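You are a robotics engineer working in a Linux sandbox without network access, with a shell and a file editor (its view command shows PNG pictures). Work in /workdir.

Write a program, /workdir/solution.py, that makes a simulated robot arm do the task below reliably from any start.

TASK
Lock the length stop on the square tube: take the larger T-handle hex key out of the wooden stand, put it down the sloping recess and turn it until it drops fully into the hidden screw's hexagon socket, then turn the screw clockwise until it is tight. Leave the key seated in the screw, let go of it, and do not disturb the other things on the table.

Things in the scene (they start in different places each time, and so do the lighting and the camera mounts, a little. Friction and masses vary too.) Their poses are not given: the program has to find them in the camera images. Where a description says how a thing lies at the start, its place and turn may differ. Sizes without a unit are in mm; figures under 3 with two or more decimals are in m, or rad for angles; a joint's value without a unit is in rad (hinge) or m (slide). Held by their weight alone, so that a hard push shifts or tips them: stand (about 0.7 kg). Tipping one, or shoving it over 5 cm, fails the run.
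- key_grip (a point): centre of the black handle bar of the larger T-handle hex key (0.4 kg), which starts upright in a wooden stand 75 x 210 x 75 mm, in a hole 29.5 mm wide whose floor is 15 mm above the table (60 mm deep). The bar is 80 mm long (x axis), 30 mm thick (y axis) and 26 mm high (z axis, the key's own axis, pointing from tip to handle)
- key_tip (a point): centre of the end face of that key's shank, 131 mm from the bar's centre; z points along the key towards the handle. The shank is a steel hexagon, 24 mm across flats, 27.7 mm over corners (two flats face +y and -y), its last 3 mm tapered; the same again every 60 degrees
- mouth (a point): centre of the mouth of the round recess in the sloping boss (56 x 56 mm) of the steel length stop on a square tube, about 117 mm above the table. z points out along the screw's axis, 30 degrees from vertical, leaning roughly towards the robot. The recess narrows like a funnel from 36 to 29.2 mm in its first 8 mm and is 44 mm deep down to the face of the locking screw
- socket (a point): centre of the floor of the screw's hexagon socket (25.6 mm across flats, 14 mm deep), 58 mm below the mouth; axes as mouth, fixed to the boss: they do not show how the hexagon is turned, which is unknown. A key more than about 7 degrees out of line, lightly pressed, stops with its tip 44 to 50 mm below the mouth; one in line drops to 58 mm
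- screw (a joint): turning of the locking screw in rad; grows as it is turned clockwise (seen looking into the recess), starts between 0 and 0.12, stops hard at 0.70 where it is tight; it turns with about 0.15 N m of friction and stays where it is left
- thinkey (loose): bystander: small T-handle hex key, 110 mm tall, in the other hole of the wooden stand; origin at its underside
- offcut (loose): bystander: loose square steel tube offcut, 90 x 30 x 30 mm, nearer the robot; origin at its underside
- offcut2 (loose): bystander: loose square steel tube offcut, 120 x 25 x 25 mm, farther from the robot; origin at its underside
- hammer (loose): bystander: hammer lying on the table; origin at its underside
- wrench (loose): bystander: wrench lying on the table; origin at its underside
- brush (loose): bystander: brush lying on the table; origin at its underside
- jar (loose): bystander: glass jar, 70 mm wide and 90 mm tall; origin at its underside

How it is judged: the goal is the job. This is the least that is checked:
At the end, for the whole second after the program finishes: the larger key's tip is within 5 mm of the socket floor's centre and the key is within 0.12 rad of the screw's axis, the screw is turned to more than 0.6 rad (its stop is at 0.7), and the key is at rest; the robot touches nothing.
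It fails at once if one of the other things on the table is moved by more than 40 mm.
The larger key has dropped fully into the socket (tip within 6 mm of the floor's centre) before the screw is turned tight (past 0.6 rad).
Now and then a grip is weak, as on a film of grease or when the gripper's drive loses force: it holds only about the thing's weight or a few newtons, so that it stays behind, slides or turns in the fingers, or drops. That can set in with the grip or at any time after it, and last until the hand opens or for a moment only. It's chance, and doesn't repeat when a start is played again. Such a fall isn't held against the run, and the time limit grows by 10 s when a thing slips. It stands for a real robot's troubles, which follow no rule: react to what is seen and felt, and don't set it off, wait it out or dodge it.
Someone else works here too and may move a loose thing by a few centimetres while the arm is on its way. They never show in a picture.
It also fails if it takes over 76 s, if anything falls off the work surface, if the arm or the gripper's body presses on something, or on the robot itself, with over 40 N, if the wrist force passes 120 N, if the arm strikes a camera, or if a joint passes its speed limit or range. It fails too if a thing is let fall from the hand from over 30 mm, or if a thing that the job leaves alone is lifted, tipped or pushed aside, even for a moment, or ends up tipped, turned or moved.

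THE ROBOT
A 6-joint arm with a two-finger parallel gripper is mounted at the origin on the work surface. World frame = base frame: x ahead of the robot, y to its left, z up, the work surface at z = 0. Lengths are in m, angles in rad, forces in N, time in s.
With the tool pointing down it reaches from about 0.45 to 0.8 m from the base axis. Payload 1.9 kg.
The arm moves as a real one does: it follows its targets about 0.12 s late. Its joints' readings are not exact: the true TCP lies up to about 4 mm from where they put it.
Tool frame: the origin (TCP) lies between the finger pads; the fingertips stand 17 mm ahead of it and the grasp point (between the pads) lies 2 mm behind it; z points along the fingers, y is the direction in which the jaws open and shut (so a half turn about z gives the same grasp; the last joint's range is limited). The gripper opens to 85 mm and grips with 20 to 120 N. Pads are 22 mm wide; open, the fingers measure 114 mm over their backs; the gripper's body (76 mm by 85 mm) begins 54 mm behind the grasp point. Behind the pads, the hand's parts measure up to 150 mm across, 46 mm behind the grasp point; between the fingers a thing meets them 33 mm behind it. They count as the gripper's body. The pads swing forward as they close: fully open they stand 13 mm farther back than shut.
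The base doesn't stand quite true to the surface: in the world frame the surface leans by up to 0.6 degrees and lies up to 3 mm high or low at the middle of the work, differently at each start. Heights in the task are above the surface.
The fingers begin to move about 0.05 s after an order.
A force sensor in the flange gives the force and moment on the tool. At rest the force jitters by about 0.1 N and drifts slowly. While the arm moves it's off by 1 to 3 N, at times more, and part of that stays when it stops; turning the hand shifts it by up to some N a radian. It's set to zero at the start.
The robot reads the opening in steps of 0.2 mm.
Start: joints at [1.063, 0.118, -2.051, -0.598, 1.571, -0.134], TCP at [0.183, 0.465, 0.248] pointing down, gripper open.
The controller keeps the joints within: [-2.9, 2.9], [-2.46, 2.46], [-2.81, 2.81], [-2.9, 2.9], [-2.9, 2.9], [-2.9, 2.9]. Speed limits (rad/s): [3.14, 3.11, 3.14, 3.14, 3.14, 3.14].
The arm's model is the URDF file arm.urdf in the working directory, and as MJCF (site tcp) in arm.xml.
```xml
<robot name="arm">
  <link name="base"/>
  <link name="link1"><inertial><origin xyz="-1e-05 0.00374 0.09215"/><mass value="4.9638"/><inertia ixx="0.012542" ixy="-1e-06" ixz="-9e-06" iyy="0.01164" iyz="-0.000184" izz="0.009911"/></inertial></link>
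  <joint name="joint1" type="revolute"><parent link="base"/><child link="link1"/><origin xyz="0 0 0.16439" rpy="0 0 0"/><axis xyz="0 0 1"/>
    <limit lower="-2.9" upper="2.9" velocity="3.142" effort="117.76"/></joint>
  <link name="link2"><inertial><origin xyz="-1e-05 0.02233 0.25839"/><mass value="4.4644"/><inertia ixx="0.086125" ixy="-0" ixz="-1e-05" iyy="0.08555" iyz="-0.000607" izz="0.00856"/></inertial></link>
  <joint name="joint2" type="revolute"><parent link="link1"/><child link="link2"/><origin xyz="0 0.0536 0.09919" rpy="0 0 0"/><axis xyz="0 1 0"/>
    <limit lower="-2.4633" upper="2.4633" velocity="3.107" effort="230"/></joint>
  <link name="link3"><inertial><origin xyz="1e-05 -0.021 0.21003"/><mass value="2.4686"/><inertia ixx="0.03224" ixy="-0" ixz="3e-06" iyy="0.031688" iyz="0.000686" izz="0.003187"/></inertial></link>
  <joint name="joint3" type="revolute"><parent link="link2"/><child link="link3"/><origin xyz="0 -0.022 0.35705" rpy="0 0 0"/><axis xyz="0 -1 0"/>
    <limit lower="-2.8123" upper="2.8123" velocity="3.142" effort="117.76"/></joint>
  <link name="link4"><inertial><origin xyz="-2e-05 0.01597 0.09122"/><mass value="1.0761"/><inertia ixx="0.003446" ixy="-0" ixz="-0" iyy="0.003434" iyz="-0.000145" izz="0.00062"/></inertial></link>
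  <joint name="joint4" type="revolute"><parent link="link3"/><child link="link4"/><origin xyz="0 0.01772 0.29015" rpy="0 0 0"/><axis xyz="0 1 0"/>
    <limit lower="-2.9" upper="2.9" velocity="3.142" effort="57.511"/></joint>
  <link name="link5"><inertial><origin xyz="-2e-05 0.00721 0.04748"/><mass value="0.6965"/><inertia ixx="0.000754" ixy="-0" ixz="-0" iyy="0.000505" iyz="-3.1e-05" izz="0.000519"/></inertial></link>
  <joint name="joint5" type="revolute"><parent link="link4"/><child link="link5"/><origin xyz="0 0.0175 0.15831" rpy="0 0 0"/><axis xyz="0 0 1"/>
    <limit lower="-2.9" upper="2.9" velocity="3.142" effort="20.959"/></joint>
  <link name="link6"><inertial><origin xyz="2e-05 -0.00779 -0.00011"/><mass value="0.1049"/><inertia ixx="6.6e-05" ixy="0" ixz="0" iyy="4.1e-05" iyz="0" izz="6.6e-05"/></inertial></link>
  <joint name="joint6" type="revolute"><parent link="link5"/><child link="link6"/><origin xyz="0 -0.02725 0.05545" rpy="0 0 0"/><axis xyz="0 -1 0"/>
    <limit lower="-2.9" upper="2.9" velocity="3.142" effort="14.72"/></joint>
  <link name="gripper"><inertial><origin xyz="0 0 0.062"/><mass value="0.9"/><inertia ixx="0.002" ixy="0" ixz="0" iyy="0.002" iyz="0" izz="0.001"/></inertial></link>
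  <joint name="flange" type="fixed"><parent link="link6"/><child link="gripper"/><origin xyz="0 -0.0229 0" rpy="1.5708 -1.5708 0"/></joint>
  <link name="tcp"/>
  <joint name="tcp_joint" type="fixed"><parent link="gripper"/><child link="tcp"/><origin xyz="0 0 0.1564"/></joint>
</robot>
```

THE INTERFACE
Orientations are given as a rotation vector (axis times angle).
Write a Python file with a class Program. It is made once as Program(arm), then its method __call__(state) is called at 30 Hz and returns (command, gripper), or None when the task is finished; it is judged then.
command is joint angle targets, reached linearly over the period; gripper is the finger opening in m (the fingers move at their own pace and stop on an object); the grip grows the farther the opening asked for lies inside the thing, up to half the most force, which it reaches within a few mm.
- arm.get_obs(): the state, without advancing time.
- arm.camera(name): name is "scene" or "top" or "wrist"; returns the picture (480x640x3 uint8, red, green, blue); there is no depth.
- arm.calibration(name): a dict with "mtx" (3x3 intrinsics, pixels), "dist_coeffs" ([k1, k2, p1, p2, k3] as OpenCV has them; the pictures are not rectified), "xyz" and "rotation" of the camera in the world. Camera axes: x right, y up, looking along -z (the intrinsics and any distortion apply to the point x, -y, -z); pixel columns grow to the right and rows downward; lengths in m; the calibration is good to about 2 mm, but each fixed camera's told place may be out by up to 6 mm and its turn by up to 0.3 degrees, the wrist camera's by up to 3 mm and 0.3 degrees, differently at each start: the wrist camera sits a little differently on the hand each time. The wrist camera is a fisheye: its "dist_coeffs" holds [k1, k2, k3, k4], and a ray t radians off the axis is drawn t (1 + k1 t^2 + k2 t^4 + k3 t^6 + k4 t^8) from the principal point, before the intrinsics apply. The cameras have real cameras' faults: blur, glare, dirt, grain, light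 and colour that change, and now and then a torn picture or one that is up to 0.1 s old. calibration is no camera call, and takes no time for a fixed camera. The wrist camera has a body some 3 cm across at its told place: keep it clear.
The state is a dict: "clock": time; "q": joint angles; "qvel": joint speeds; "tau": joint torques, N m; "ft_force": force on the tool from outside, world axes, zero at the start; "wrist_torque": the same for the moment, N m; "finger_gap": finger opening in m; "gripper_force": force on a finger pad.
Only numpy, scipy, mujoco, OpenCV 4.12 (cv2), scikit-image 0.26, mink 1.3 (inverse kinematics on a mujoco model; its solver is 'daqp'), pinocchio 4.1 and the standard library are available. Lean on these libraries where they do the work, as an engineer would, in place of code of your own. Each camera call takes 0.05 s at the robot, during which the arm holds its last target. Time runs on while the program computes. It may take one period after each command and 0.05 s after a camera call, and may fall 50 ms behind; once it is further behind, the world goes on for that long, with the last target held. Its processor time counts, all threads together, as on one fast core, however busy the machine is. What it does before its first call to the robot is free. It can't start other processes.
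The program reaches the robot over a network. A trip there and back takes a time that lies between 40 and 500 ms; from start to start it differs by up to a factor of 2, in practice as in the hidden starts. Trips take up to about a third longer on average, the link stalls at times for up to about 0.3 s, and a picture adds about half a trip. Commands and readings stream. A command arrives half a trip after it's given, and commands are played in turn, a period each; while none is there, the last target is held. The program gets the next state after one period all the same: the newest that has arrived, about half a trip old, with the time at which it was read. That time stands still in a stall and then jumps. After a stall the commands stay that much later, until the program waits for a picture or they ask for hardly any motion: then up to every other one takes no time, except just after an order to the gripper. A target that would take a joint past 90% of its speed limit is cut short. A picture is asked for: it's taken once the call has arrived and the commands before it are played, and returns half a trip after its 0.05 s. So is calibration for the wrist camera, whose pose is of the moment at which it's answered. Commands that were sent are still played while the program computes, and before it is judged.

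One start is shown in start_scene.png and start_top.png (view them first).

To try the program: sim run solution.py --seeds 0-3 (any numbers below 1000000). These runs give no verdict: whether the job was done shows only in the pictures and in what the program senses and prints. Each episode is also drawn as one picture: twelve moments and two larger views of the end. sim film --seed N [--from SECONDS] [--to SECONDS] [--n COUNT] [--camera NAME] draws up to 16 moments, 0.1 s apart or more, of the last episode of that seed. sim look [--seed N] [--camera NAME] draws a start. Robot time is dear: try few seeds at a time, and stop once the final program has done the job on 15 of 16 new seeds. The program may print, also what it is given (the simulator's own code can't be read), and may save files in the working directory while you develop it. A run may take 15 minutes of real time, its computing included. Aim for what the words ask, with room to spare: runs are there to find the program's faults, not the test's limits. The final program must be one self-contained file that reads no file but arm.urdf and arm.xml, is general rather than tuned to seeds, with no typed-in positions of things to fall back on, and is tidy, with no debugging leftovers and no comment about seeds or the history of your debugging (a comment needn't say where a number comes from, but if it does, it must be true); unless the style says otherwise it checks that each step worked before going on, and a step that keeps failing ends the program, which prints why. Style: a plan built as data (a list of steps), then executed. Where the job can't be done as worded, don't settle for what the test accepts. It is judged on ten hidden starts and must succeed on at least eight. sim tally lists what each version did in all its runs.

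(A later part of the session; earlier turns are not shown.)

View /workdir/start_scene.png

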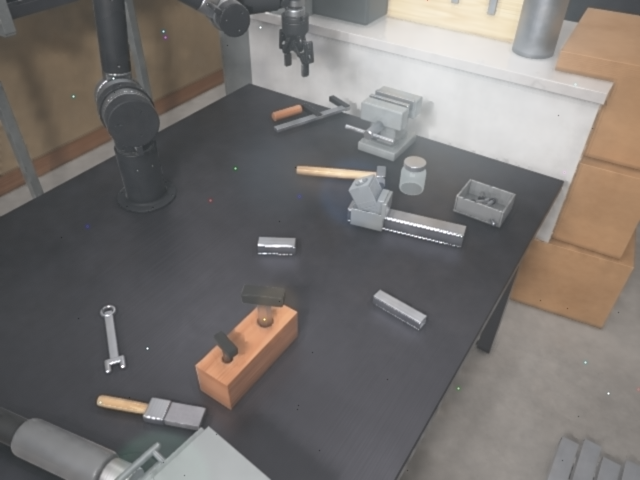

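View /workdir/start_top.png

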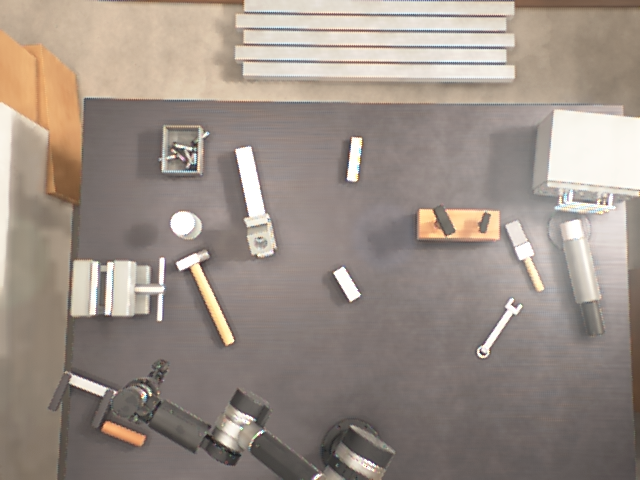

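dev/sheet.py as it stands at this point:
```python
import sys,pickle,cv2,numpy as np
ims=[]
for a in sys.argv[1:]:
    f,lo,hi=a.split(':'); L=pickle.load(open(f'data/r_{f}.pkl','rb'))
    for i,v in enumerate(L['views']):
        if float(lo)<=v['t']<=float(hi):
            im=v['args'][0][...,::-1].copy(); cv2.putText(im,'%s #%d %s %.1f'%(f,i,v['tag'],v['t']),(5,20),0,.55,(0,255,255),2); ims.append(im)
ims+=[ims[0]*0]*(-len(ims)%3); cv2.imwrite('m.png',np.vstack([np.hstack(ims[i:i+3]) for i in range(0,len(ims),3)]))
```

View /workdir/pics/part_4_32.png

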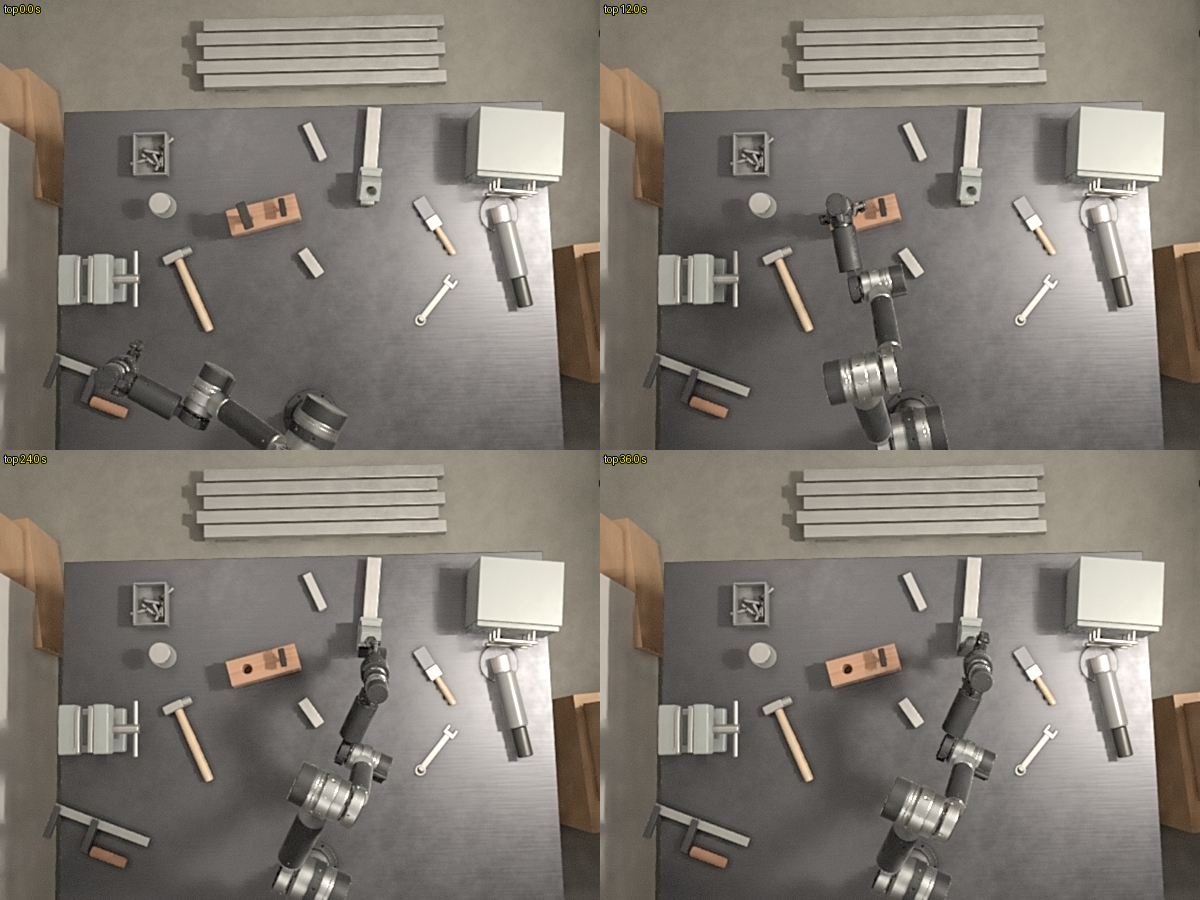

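```bash
cd /workdir && for s in 28 29 30 31; do sim film --seed $s --from 0 --to 33 --n 4 --camera top; done; python - <<'E'
import cv2,numpy as np,glob,os
fs=sorted(glob.glob('pics/part_*'),key=os.path.getmtime)[-5:]
rows=[]
for f in fs[:4]:
    im=cv2.imread(f); a=im[:450,:600].astype(int); b=im[450:,600:].astype(int)
    d=np.clip(128+3*(b-a),0,255).astype(np.uint8)
    rows.append(cv2.resize(d[90:340,120:480],None,fx=2,fy=2,interpolation=cv2.INTER_NEAREST))
cv2.imwrite('m.png',np.vstack([np.hstack(rows[:2]),np.hstack(rows[2:])]))
E
```

View /workdir/m.png

```text
picture: /workdir/pics/part_5_28.png
picture: /workdir/pics/part_6_29.png
picture: /workdir/pics/part_7_30.png
picture: /workdir/pics/part_8_31.png
```

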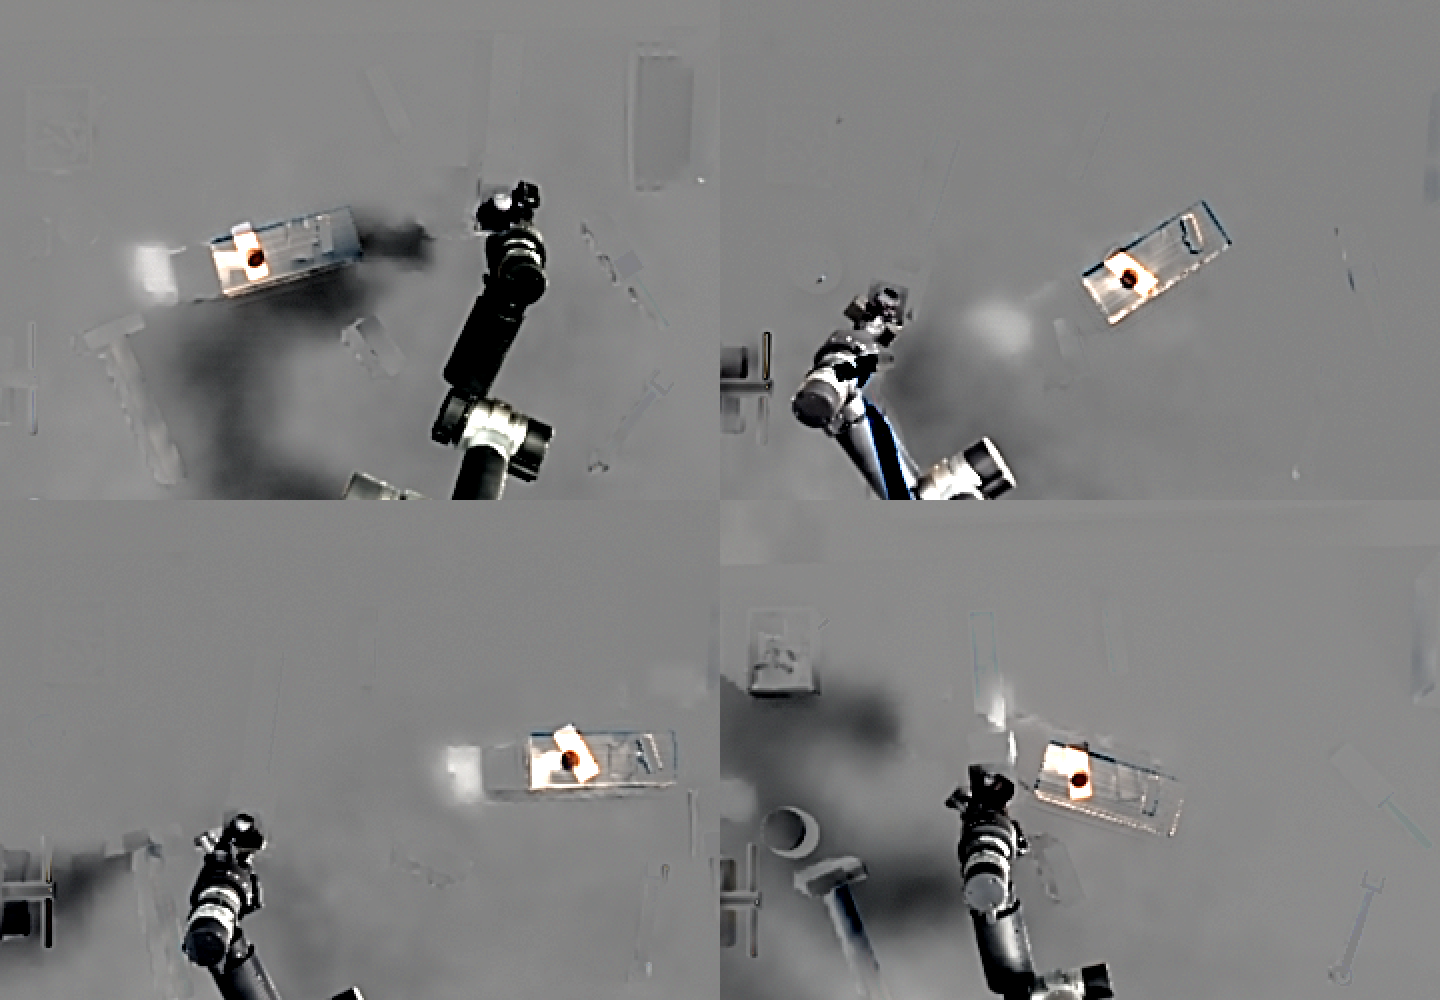

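```bash
cd /workdir && cat dev/log.py dev/plot.py; ls -t data | head -8; python - <<'E'
import pickle,glob,os
for f in sorted(glob.glob('data/r_*.pkl'),key=os.path.getmtime)[-8:]:
    L=pickle.load(open(f,'rb')); print(f,L.keys(),[(v['tag'],round(v['t'],1)) for v in L['views']])
E
```

```text

import os,pickle,time
LOG=dict(t=[],q=[],qc=[],w=[],gap=[],gf=[],op=[],tau=[],tag=[],views=[],notes=[]); TAG=['']
_look=Robot.look
def look(self,name='wrist'):
    cam=self.arm.camera; box=[]
    class A:
        def camera(_,n): box.append(cam(n)); return box[0]
        get_obs=staticmethod(self.arm.get_obs)
    arm=self.arm; self.arm=A(); v=_look(self,name); self.arm=arm
    LOG['views'].append(dict(name=name,tag=TAG[0],t=self.state['clock'],args=(box[0],v.lens,v.camera,v.hand,v.gap))); return v
Robot.look=look
_Program=Program
class Program(_Program):
    def __call__(self,s):
        try: out=_Program.__call__(self,s)
        except Exception:
            import traceback; print(traceback.format_exc()); out=None
        if out is not None:
            for k,v in dict(t=s['clock'],q=s['q'],qc=out[0],w=np.r_[s['ft_force'],s['wrist_torque']],gap=s['finger_gap'],gf=s['gripper_force'],op=out[1],tau=s['tau'],tag=TAG[0]).items(): LOG[k].append(v)
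        if out is None or (s['clock']>74.5 and not LOG.get('late')):
            LOG['late']=1
            name='data/r_%d.pkl'%(time.time_ns()//10**6%10**7)
            LOG['job']={k:v for k,v in vars(self.job).items() if isinstance(v,(np.ndarray,float,int))}; LOG['job']['held']=FLIP@shift(z=-.126)
            pickle.dump(LOG,open(name,'wb')); print('log',name)
        return out
def note(*a):
    print('  %.1f'%(LOG['t'][-1] if LOG['t'] else 0),*[np.round(x,2) if isinstance(x,(float,np.floating,np.ndarray)) else x for x in a])
exec(open('dev/vis.py').read())
def plot(t,panels,tags,path,W=1800,H=190):
    out=[]; cols=[(0,0,220),(0,150,0),(220,0,0),(0,0,0),(0,150,200),(200,0,200)]
    X=((t-t[0])/(t[-1]-t[0])*(W-80)+70)
    for name,Y in panels:
        Y=np.array(Y,float).reshape(len(t),-1); im=np.full((H,W,3),255,np.uint8); lo,hi=np.nanmin(Y),np.nanmax(Y); hi+=1e-6
        f=lambda y:H-12-(y-lo)/(hi-lo)*(H-28)
        st=10**np.floor(np.log10((hi-lo)/3)); st*=[k for k in (1,2,5,10) if (hi-lo)/(st*k)<8][0]
        for y in np.arange(np.ceil(lo/st)*st,hi,st):
            cv2.line(im,(70,int(f(y))),(W,int(f(y))),(220,220,220)); cv2.putText(im,'%.4g'%(y if abs(y)>1e-9 else 0),(2,int(f(y))+4),0,.42,(0,0,0))
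        for s in range(int(t[0])+1,int(t[-1])+1):
            x=int(np.interp(s,t,X)); cv2.line(im,(x,0),(x,H),(235,235,235)); cv2.putText(im,str(s),(x,H-2),0,.35,(90,90,90))
        for i in range(1,len(t)):
            if tags[i]!=tags[i-1]:
                cv2.line(im,(int(X[i]),0),(int(X[i]),H),(150,150,150))
                if not out: cv2.putText(im,tags[i][:14],(int(X[i]),26),0,.45,(0,0,0))
        for j in range(Y.shape[1]): cv2.polylines(im,[np.c_[X,f(Y[:,j])].astype(np.int32)],False,cols[j],1,cv2.LINE_AA)
        cv2.putText(im,name,(75,12),0,.5,(0,0,0)); out.append(im)
    cv2.imwrite(path,np.vstack(out))
if __name__=='__main__':
    L=pickle.load(open(sys.argv[1],'rb')); t=np.array(L['t']); tags=np.array(L['tag'])
    lo,hi=(float(a) for a in sys.argv[2:4]) if len(sys.argv)>2 else (0,999)
    m=(t>=lo)&(t<=hi); J=L['job']; Mo=J['mouth']; held=J['held']
    T=np.array([inverse(Mo)@lib.fk(q)@held for q in np.array(L['q'])[m]]); Tc=np.array([inverse(Mo)@lib.fk(q)@held for q in np.array(L['qc'])[m]])
    w=np.array(L['w'])[m]; F=w[:,:3]@Mo[:3,:3]; Mm=w[:,3:]@Mo[:3,:3]
    c=lambda a,l,h:np.clip(a,l,h)
    plot(t[m],[('depth meas,cmd',c(-np.c_[T[:,2,3],Tc[:,2,3]]*1e3,-15,70)),('lateral x,y meas; x,y cmd',c(np.c_[T[:,:2,3],Tc[:,:2,3]]*1e3,-6,6)),('tilt meas, cmd',c(np.c_[T[:,:2,2],Tc[:,:2,2]]/DEG,-4,4)),
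      ('angle',np.c_[np.unwrap(np.arctan2(T[:,1,0],T[:,0,0])),np.unwrap(np.arctan2(Tc[:,1,0],Tc[:,0,0]))]/DEG),('F mouth xyz',F),('M mouth xyz',Mm),('gap',c(np.array(L['gap'])[m]*1e3,26,34)),('gripF',np.array(L['gf'])[m])],tags[m],'m.png')
    ims=[]
    for v in L['views']:
        if lo<=v['t']<=hi:
            im=v['args'][0][...,::-1].copy(); im=cv2.resize(im[100:400,120:520],(480,360)) if v['name']=='wrist' else cv2.resize(im,(480,360)); cv2.putText(im,'%s %.1f'%(v['tag'],v['t']),(5,20),0,.6,(0,255,255),2); ims.append(im)
    if ims: cv2.imwrite('m2.png',tile(ims,4))
r_7496641.pkl
r_7491546.pkl
r_7450506.pkl
r_7446390.pkl
r_7445099.pkl
r_7445084.pkl
r_7388064.pkl
r_7377827.pkl
data/r_7377827.pkl dict_keys(['t', 'q', 'qc', 'w', 'gap', 'gf', 'op', 'tau', 'tag', 'views', 'notes', 'late', 'job']) [('survey the table', 0.1), ('measure the recess', 2.7), ('measure the recess', 5.2), ('sight the key in the stand', 7.7), ('sight the key in the stand', 9.0), ('grasp the key in the stand', 10.6), ('grasp the key in the stand', 11.7), ('draw the key', 13.3), ('carry the key to the recess', 17.3), ('check that the key is seated', 33.7), ('check that the key is seated', 35.1)]
data/r_7388064.pkl dict_keys(['t', 'q', 'qc', 'w', 'gap', 'gf', 'op', 'tau', 'tag', 'views', 'notes', 'late', 'job']) [('survey the table', 0.2), ('measure the recess', 4.4), ('measure the recess', 6.9), ('sight the key in the stand', 9.4), ('sight the key in the stand', 10.9), ('grasp the key in the stand', 12.7), ('grasp the key in the stand', 14.0), ('grasp the key in the stand', 16.0), ('grasp the key in the stand', 17.5), ('draw the key', 19.2), ('carry the key to the recess', 23.5), ('check that the key is seated', 42.7), ('check that the key is seated', 44.4)]
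data/r_7445084.pkl dict_keys(['t', 'q', 'qc', 'w', 'gap', 'gf', 'op', 'tau', 'tag', 'views', 'notes', 'late', 'job']) [('survey the table', 0.1), ('measure the recess', 2.8), ('measure the recess', 5.4), ('sight the key in the stand', 7.1), ('sight the key in the stand', 8.5), ('grasp the key in the stand', 10.2), ('grasp the key in the stand', 11.4), ('draw the key', 13.1), ('carry the key to the recess', 16.4), ('check that the key is seated', 35.7), ('check that the key is seated', 37.1)]
data/r_7445099.pkl dict_keys(['t', 'q', 'qc', 'w', 'gap', 'gf', 'op', 'tau', 'tag', 'views', 'notes', 'late', 'job']) [('survey the table', 0.1), ('measure the recess', 4.0), ('measure the recess', 6.6), ('sight the key in the stand', 9.1), ('sight the key in the stand', 10.5), ('grasp the key in the stand', 12.2), ('grasp the key in the stand', 13.6), ('draw the key', 15.3), ('carry the key to the recess', 18.4), ('check that the key is seated', 42.8), ('check that the key is seated', 44.5)]
data/r_7446390.pkl dict_keys(['t', 'q', 'qc', 'w', 'gap', 'gf', 'op', 'tau', 'tag', 'views', 'notes', 'late', 'job']) [('survey the table', 0.1), ('measure the recess', 3.0), ('measure the recess', 5.8), ('sight the key in the stand', 8.4), ('sight the key in the stand', 9.7), ('grasp the key in the stand', 11.5), ('grasp the key in the stand', 12.9), ('draw the key', 14.6), ('carry the key to the recess', 19.1), ('check that the key is seated', 40.2), ('check that the key is seated', 41.9)]
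data/r_7450506.pkl dict_keys(['t', 'q', 'qc', 'w', 'gap', 'gf', 'op', 'tau', 'tag', 'views', 'notes', 'late', 'job']) [('survey the table', 0.2), ('measure the recess', 3.5), ('measure the recess', 6.0), ('sight the key in the stand', 8.7), ('sight the key in the stand', 10.1), ('grasp the key in the stand', 12.0), ('grasp the key in the stand', 13.4), ('draw the key', 15.2), ('carry the key to the recess', 18.4), ('check that the key is seated', 41.3), ('check that the key is seated', 43.1)]
data/r_7491546.pkl dict_keys(['t', 'q', 'qc', 'w', 'gap', 'gf', 'op', 'tau', 'tag', 'views', 'notes', 'late', 'job']) [('survey the table', 0.1), ('measure the recess', 4.5), ('measure the recess', 6.8), ('sight the key in the stand', 9.2), ('sight the key in the stand', 10.4), ('grasp the key in the stand', 12.0), ('grasp the key in the stand', 13.2), ('draw the key', 14.8), ('carry the key to the recess', 18.6), ('check that the key is seated', 35.2), ('check that the key is seated', 36.7)]
data/r_7496641.pkl dict_keys(['t', 'q', 'qc', 'w', 'gap', 'gf', 'op', 'tau', 'tag', 'views', 'notes', 'late', 'job']) [('survey the table', 0.1), ('measure the recess', 3.9), ('measure the recess', 6.2), ('sight the key in the stand', 8.6), ('sight the key in the stand', 9.8), ('grasp the key in the stand', 11.4), ('grasp the key in the stand', 12.6), ('draw the key', 14.2), ('carry the key to the recess', 17.2), ('check that the key is seated', 37.3), ('check that the key is seated', 38.9)]
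```

```bash
cd /workdir && cat > dev/p2.py <<'E'
import sys; src=open('dev/plot.py').read().split("if __name__")[0]; exec(src)
P=[]
for f in sys.argv[1:]:
    L=pickle.load(open(f'data/r_{f}.pkl','rb')); t=np.array(L['t']); tags=np.array(L['tag'])
    t0=t[tags=='draw the key'][0]; m=(t>t0-3)&(t<t0+3.2)
    T=np.array([lib.fk(q) for q in np.array(L['q'])[m]]); Tc=np.array([lib.fk(q) for q in np.array(L['qc'])[m]])
    i0=np.argmax(tags[m]=='draw the key'); w=np.array(L['w'])[m]
    tip=lambda T:(T@shift(z=.126))[:,:3,3]
    ref=tip(Tc)[i0]
    print(f,'bar heading',np.degrees(heading(Tc[i0])).round(),'pos',Tc[i0][:3,3].round(3))
    plot(t[m],[('tip xy meas, cmd',np.clip(np.c_[tip(T)[:,:2]-ref[:2],tip(Tc)[:,:2]-ref[:2]]*1e3,-5,5)),('tip z',np.clip((tip(T)[:,2]-ref[2])*1e3,0,80)),('F',w[:,:3]-w[i0-35,:3]),('gap',np.array(L['gap'])[m]*1e3)],tags[m],'m.png',W=900,H=150)
    P.append(cv2.imread('m.png'))
cv2.imwrite('m.png',np.vstack([np.hstack(P[:2]),np.hstack(P[2:4])]))
E
python dev/p2.py 7445084 7445099 7450506 7496641
```

View /workdir/m.png

```text
7445084 bar heading 51.0 pos [ 0.588 -0.034  0.138]
7445099 bar heading 1.0 pos [0.599 0.104 0.14 ]
7450506 bar heading 4.0 pos [0.585 0.025 0.138]
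7496641 bar heading 19.0 pos [0.588 0.176 0.141]
```

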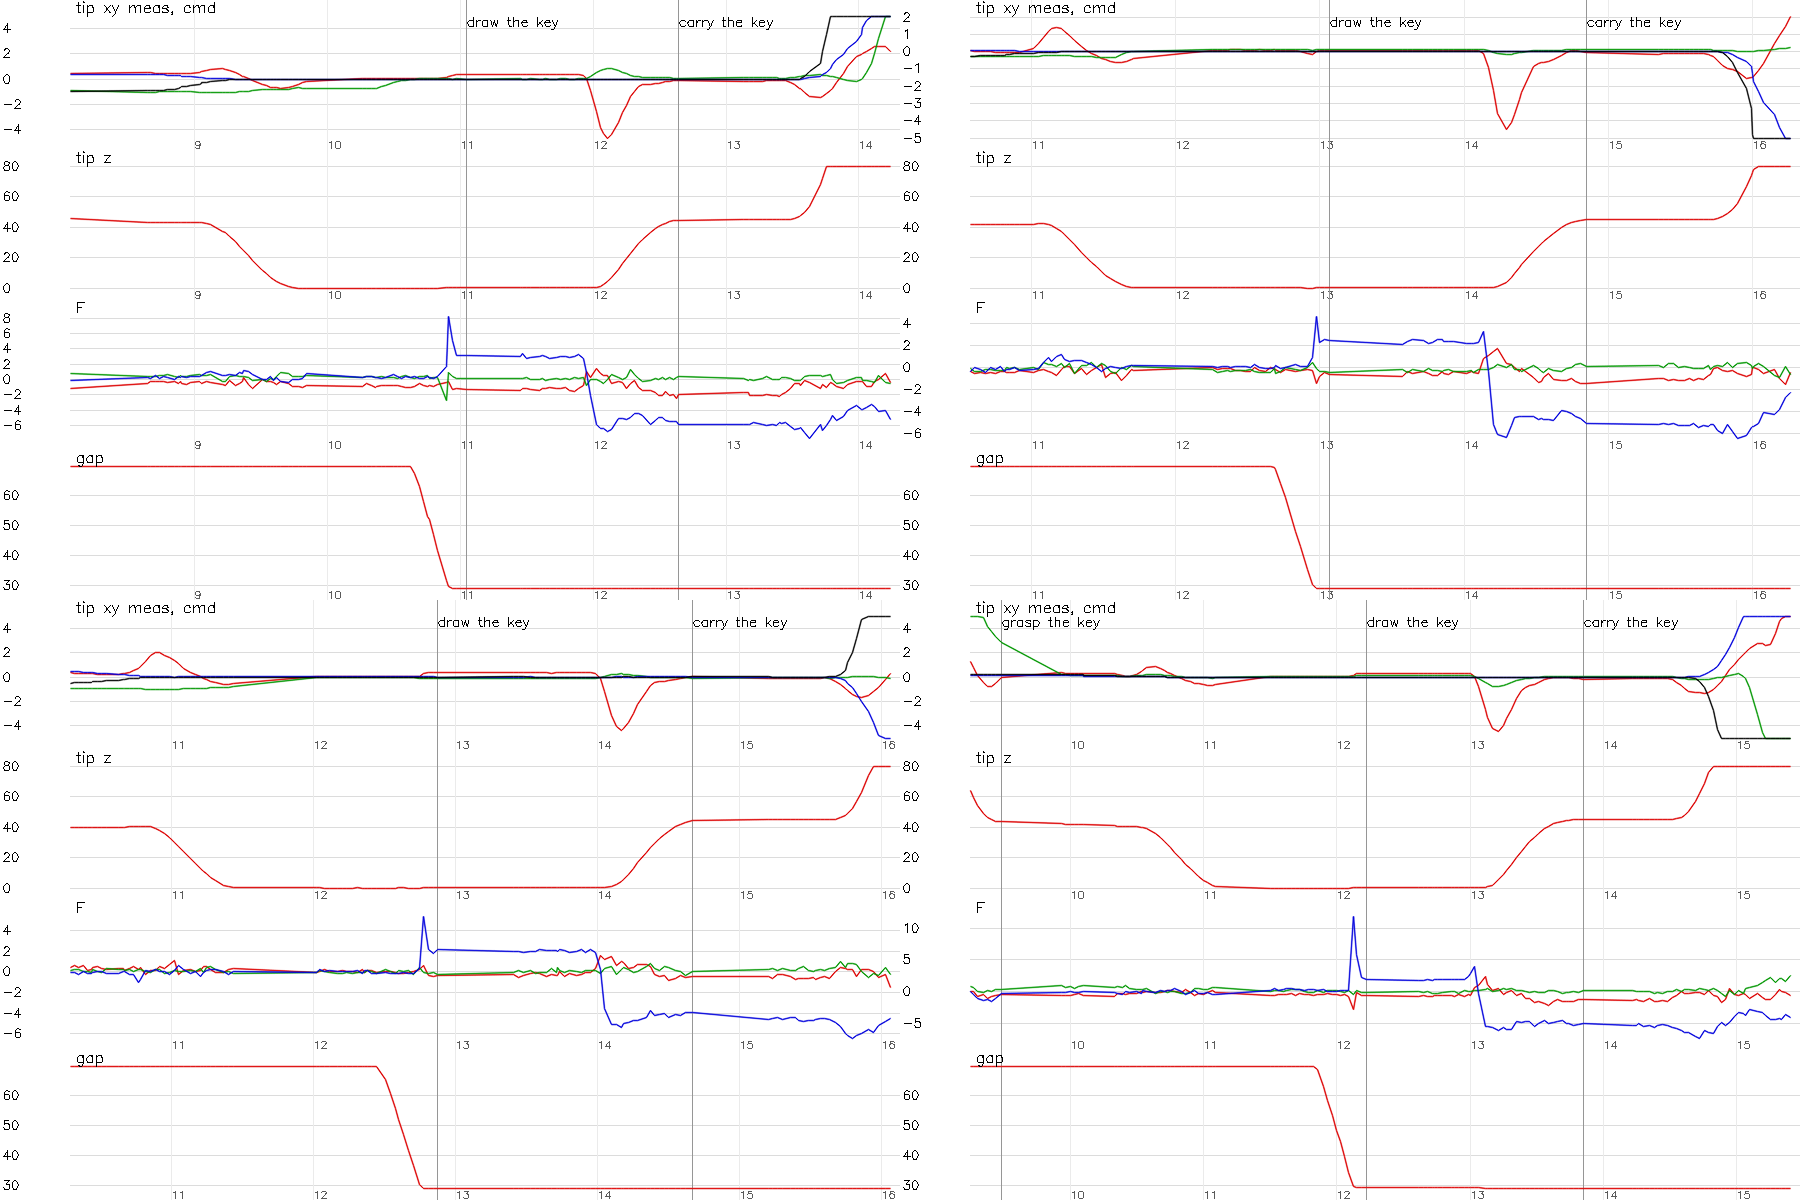

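```bash
cd /workdir && cat > dev/p3.py <<'E'
import sys; src=open('dev/plot.py').read().split("if __name__")[0]; exec(src)
P=[]
for f in sys.argv[1:]:
    L=pickle.load(open(f'data/r_{f}.pkl','rb')); t=np.array(L['t']); tags=np.array(L['tag'])
    i0=np.argmax(tags=='draw the key'); m=slice(i0-3,i0+55); n=np.arange(58)/30+.001
    q=np.array(L['q'])[m]; qc=np.array(L['qc'])[m]; tau=np.array(L['tau'])[m]
    plot(n,[('cmd j2 j3 j4 mrad',np.clip((qc-qc[0])[:,1:4]*1e3,-40,40)),('meas',np.clip((q-qc[0])[:,1:4]*1e3,-40,40)),('tau',(tau-tau[0])[:,1:4]),('clock',t[m])],tags[m],'m.png',W=900,H=220)
    P.append(cv2.imread('m.png'))
    print(np.c_[t[m],(q-qc[0])[:,1:4]*1e3,(qc-qc[0])[:,1:4]*1e3,(tau-tau[0])[:,1:4]].round(2)[:48]) if f==sys.argv[1] else 0
cv2.imwrite('m.png',np.hstack(P[:2]))
E
python dev/p3.py 7445084 7450506
```

```text
[[  10.92    0.05    0.15   -0.31    0.      0.      0.      0.      0.      0.  ]
 [  10.94    0.07    0.17   -0.73    0.      0.      0.      0.12   -0.04    0.67]
 [  10.98    0.06    0.15   -0.84    0.      0.      0.     -0.11   -0.03    0.52]
 [  11.05    0.06    0.15   -0.83   -0.05    0.02    0.07    0.01   -0.2     0.74]
 [  11.46    0.06    0.15   -0.81   -0.37    0.13    0.51   -0.03   -0.57    1.82]
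 [  11.47    0.06    0.14   -0.81   -1.18    0.42    1.61   -0.05   -0.61    1.79]
 [  11.5     0.05    0.14   -0.83   -2.63    0.95    3.58   -0.02   -0.62    1.8 ]
 [  11.53    0.07    0.15   -0.82   -4.82    1.76    6.58   -0.06   -0.49    1.74]
 [  11.6     0.06    0.15   -0.82   -7.8     2.87   10.67   -0.01   -0.58    1.82]
 [  11.62    0.05    0.15   -0.81  -11.56    4.31   15.87   -0.07   -0.55    1.76]
 [  11.64    0.06    0.14   -0.81  -16.07    6.07   22.14   -0.11   -0.57    1.78]
 [  11.68    0.05    0.16   -0.82  -21.25    8.16   29.41   -0.13   -0.6     1.75]
 [  11.72    0.06    0.15   -0.82  -26.99   10.57   37.56   -0.17   -0.49    1.71]
 [  11.76    0.06    0.15   -0.82  -33.18   13.25   46.43   -0.16   -0.49    1.75]
 [  11.79    0.06    0.16   -0.82  -39.67   16.18   55.85   -0.63   -0.45    1.92]
 [  11.82    0.07    0.15   -0.83  -46.32   19.3    65.62   -2.22   -0.26    2.19]
 [  11.86    0.06    0.15   -0.83  -52.98   22.54   75.52   -5.66    0.35    3.07]
 [  11.89    0.06    0.15   -0.84  -59.5    25.85   85.35  -11.74    1.22    4.61]
 [  11.92   -0.01    0.14   -0.63  -65.74   29.15   94.88  -18.42    2.74    6.27]
 [  11.95   -0.5     0.17    0.61  -71.58   32.34  103.92  -21.09    4.13    6.59]
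 [  11.98   -1.96    0.1     4.4   -76.91   35.35  112.26  -23.55    6.72    5.81]
 [  12.02   -5.22    0.06   11.93  -81.64   38.1   119.74  -26.35   11.06    4.58]
 [  12.06   -8.99    0.1    18.59  -85.71   40.52  126.23  -26.85   15.      4.22]
 [  12.08  -11.27    0.36   22.11  -89.07   42.57  131.64  -26.69   15.77    4.27]
 [  12.11  -16.54    1.76   29.51  -91.7    44.2   135.91  -25.89   16.18    4.21]
 [  12.14  -22.65    4.31   37.46  -93.64   45.42  139.06  -24.38   15.63    4.34]
 [  12.19  -32.91    9.53   50.61  -94.92   46.23  141.15  -21.57   14.44    4.29]
 [  12.22  -40.13   13.49   59.81  -95.64   46.69  142.33  -19.88   13.8     4.37]
 [  12.25  -45.58   16.54   66.89  -95.93   46.88  142.8   -18.58   13.48    4.4 ]
 [  12.28  -52.79   20.58   76.42  -95.97   46.91  142.88  -17.14   13.18    4.36]
 [  12.31  -58.03   23.5    83.55  -95.97   46.91  142.88  -16.15   13.05    4.31]
 [  12.34  -64.66   27.2    92.87  -95.97   46.91  142.88  -15.     13.15    4.27]
 [  12.38  -70.79   30.6   101.94  -95.97   46.91  142.88  -14.26   13.51    3.77]
 [  12.43  -80.     35.72  116.12  -95.97   46.91  142.88  -13.49   13.83    3.38]
 [  12.47  -84.32   38.27  122.84  -95.97   46.91  142.88  -13.16   13.9     3.29]
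 [  12.49  -87.09   39.97  127.2   -95.97   46.91  142.88  -12.9    13.97    3.34]
 [  12.52  -90.14   41.92  132.1   -95.97   46.91  142.88  -12.9    13.94    3.17]
 [  12.54  -91.38   42.77  134.12  -95.97   46.91  142.88  -12.73   13.82    3.31]
 [  12.58  -93.37   44.17  137.37  -95.97   46.91  142.88  -12.92   13.69    3.26]
 [  12.61  -94.7    45.18  139.66  -95.97   46.91  142.88  -13.27   13.8     3.33]
 [  12.62  -95.12   45.53  140.48  -95.97   46.91  142.88  -13.59   13.98    3.28]
 [  12.64  -95.45   45.83  141.15  -96.16   47.03  143.18  -14.04   13.96    3.36]
 [  13.13  -95.78   46.73  143.01  -97.34   47.79  145.13  -15.92   14.78    3.46]
 [  13.17  -95.77   46.74  143.01 -100.25   49.68  149.93  -16.03   14.88    3.44]
 [  13.18  -95.78   46.75  143.   -105.31   53.06  158.37  -16.05   14.87    3.5 ]
 [  13.21  -95.78   46.75  142.99 -112.7    58.17  170.87  -16.05   14.93    3.38]
 [  13.28  -95.78   46.76  143.   -122.33   65.18  187.52  -16.26   15.04    3.37]
 [  13.31  -95.79   46.77  143.   -133.93   74.17  208.1   -16.3    14.92    3.37]]
```

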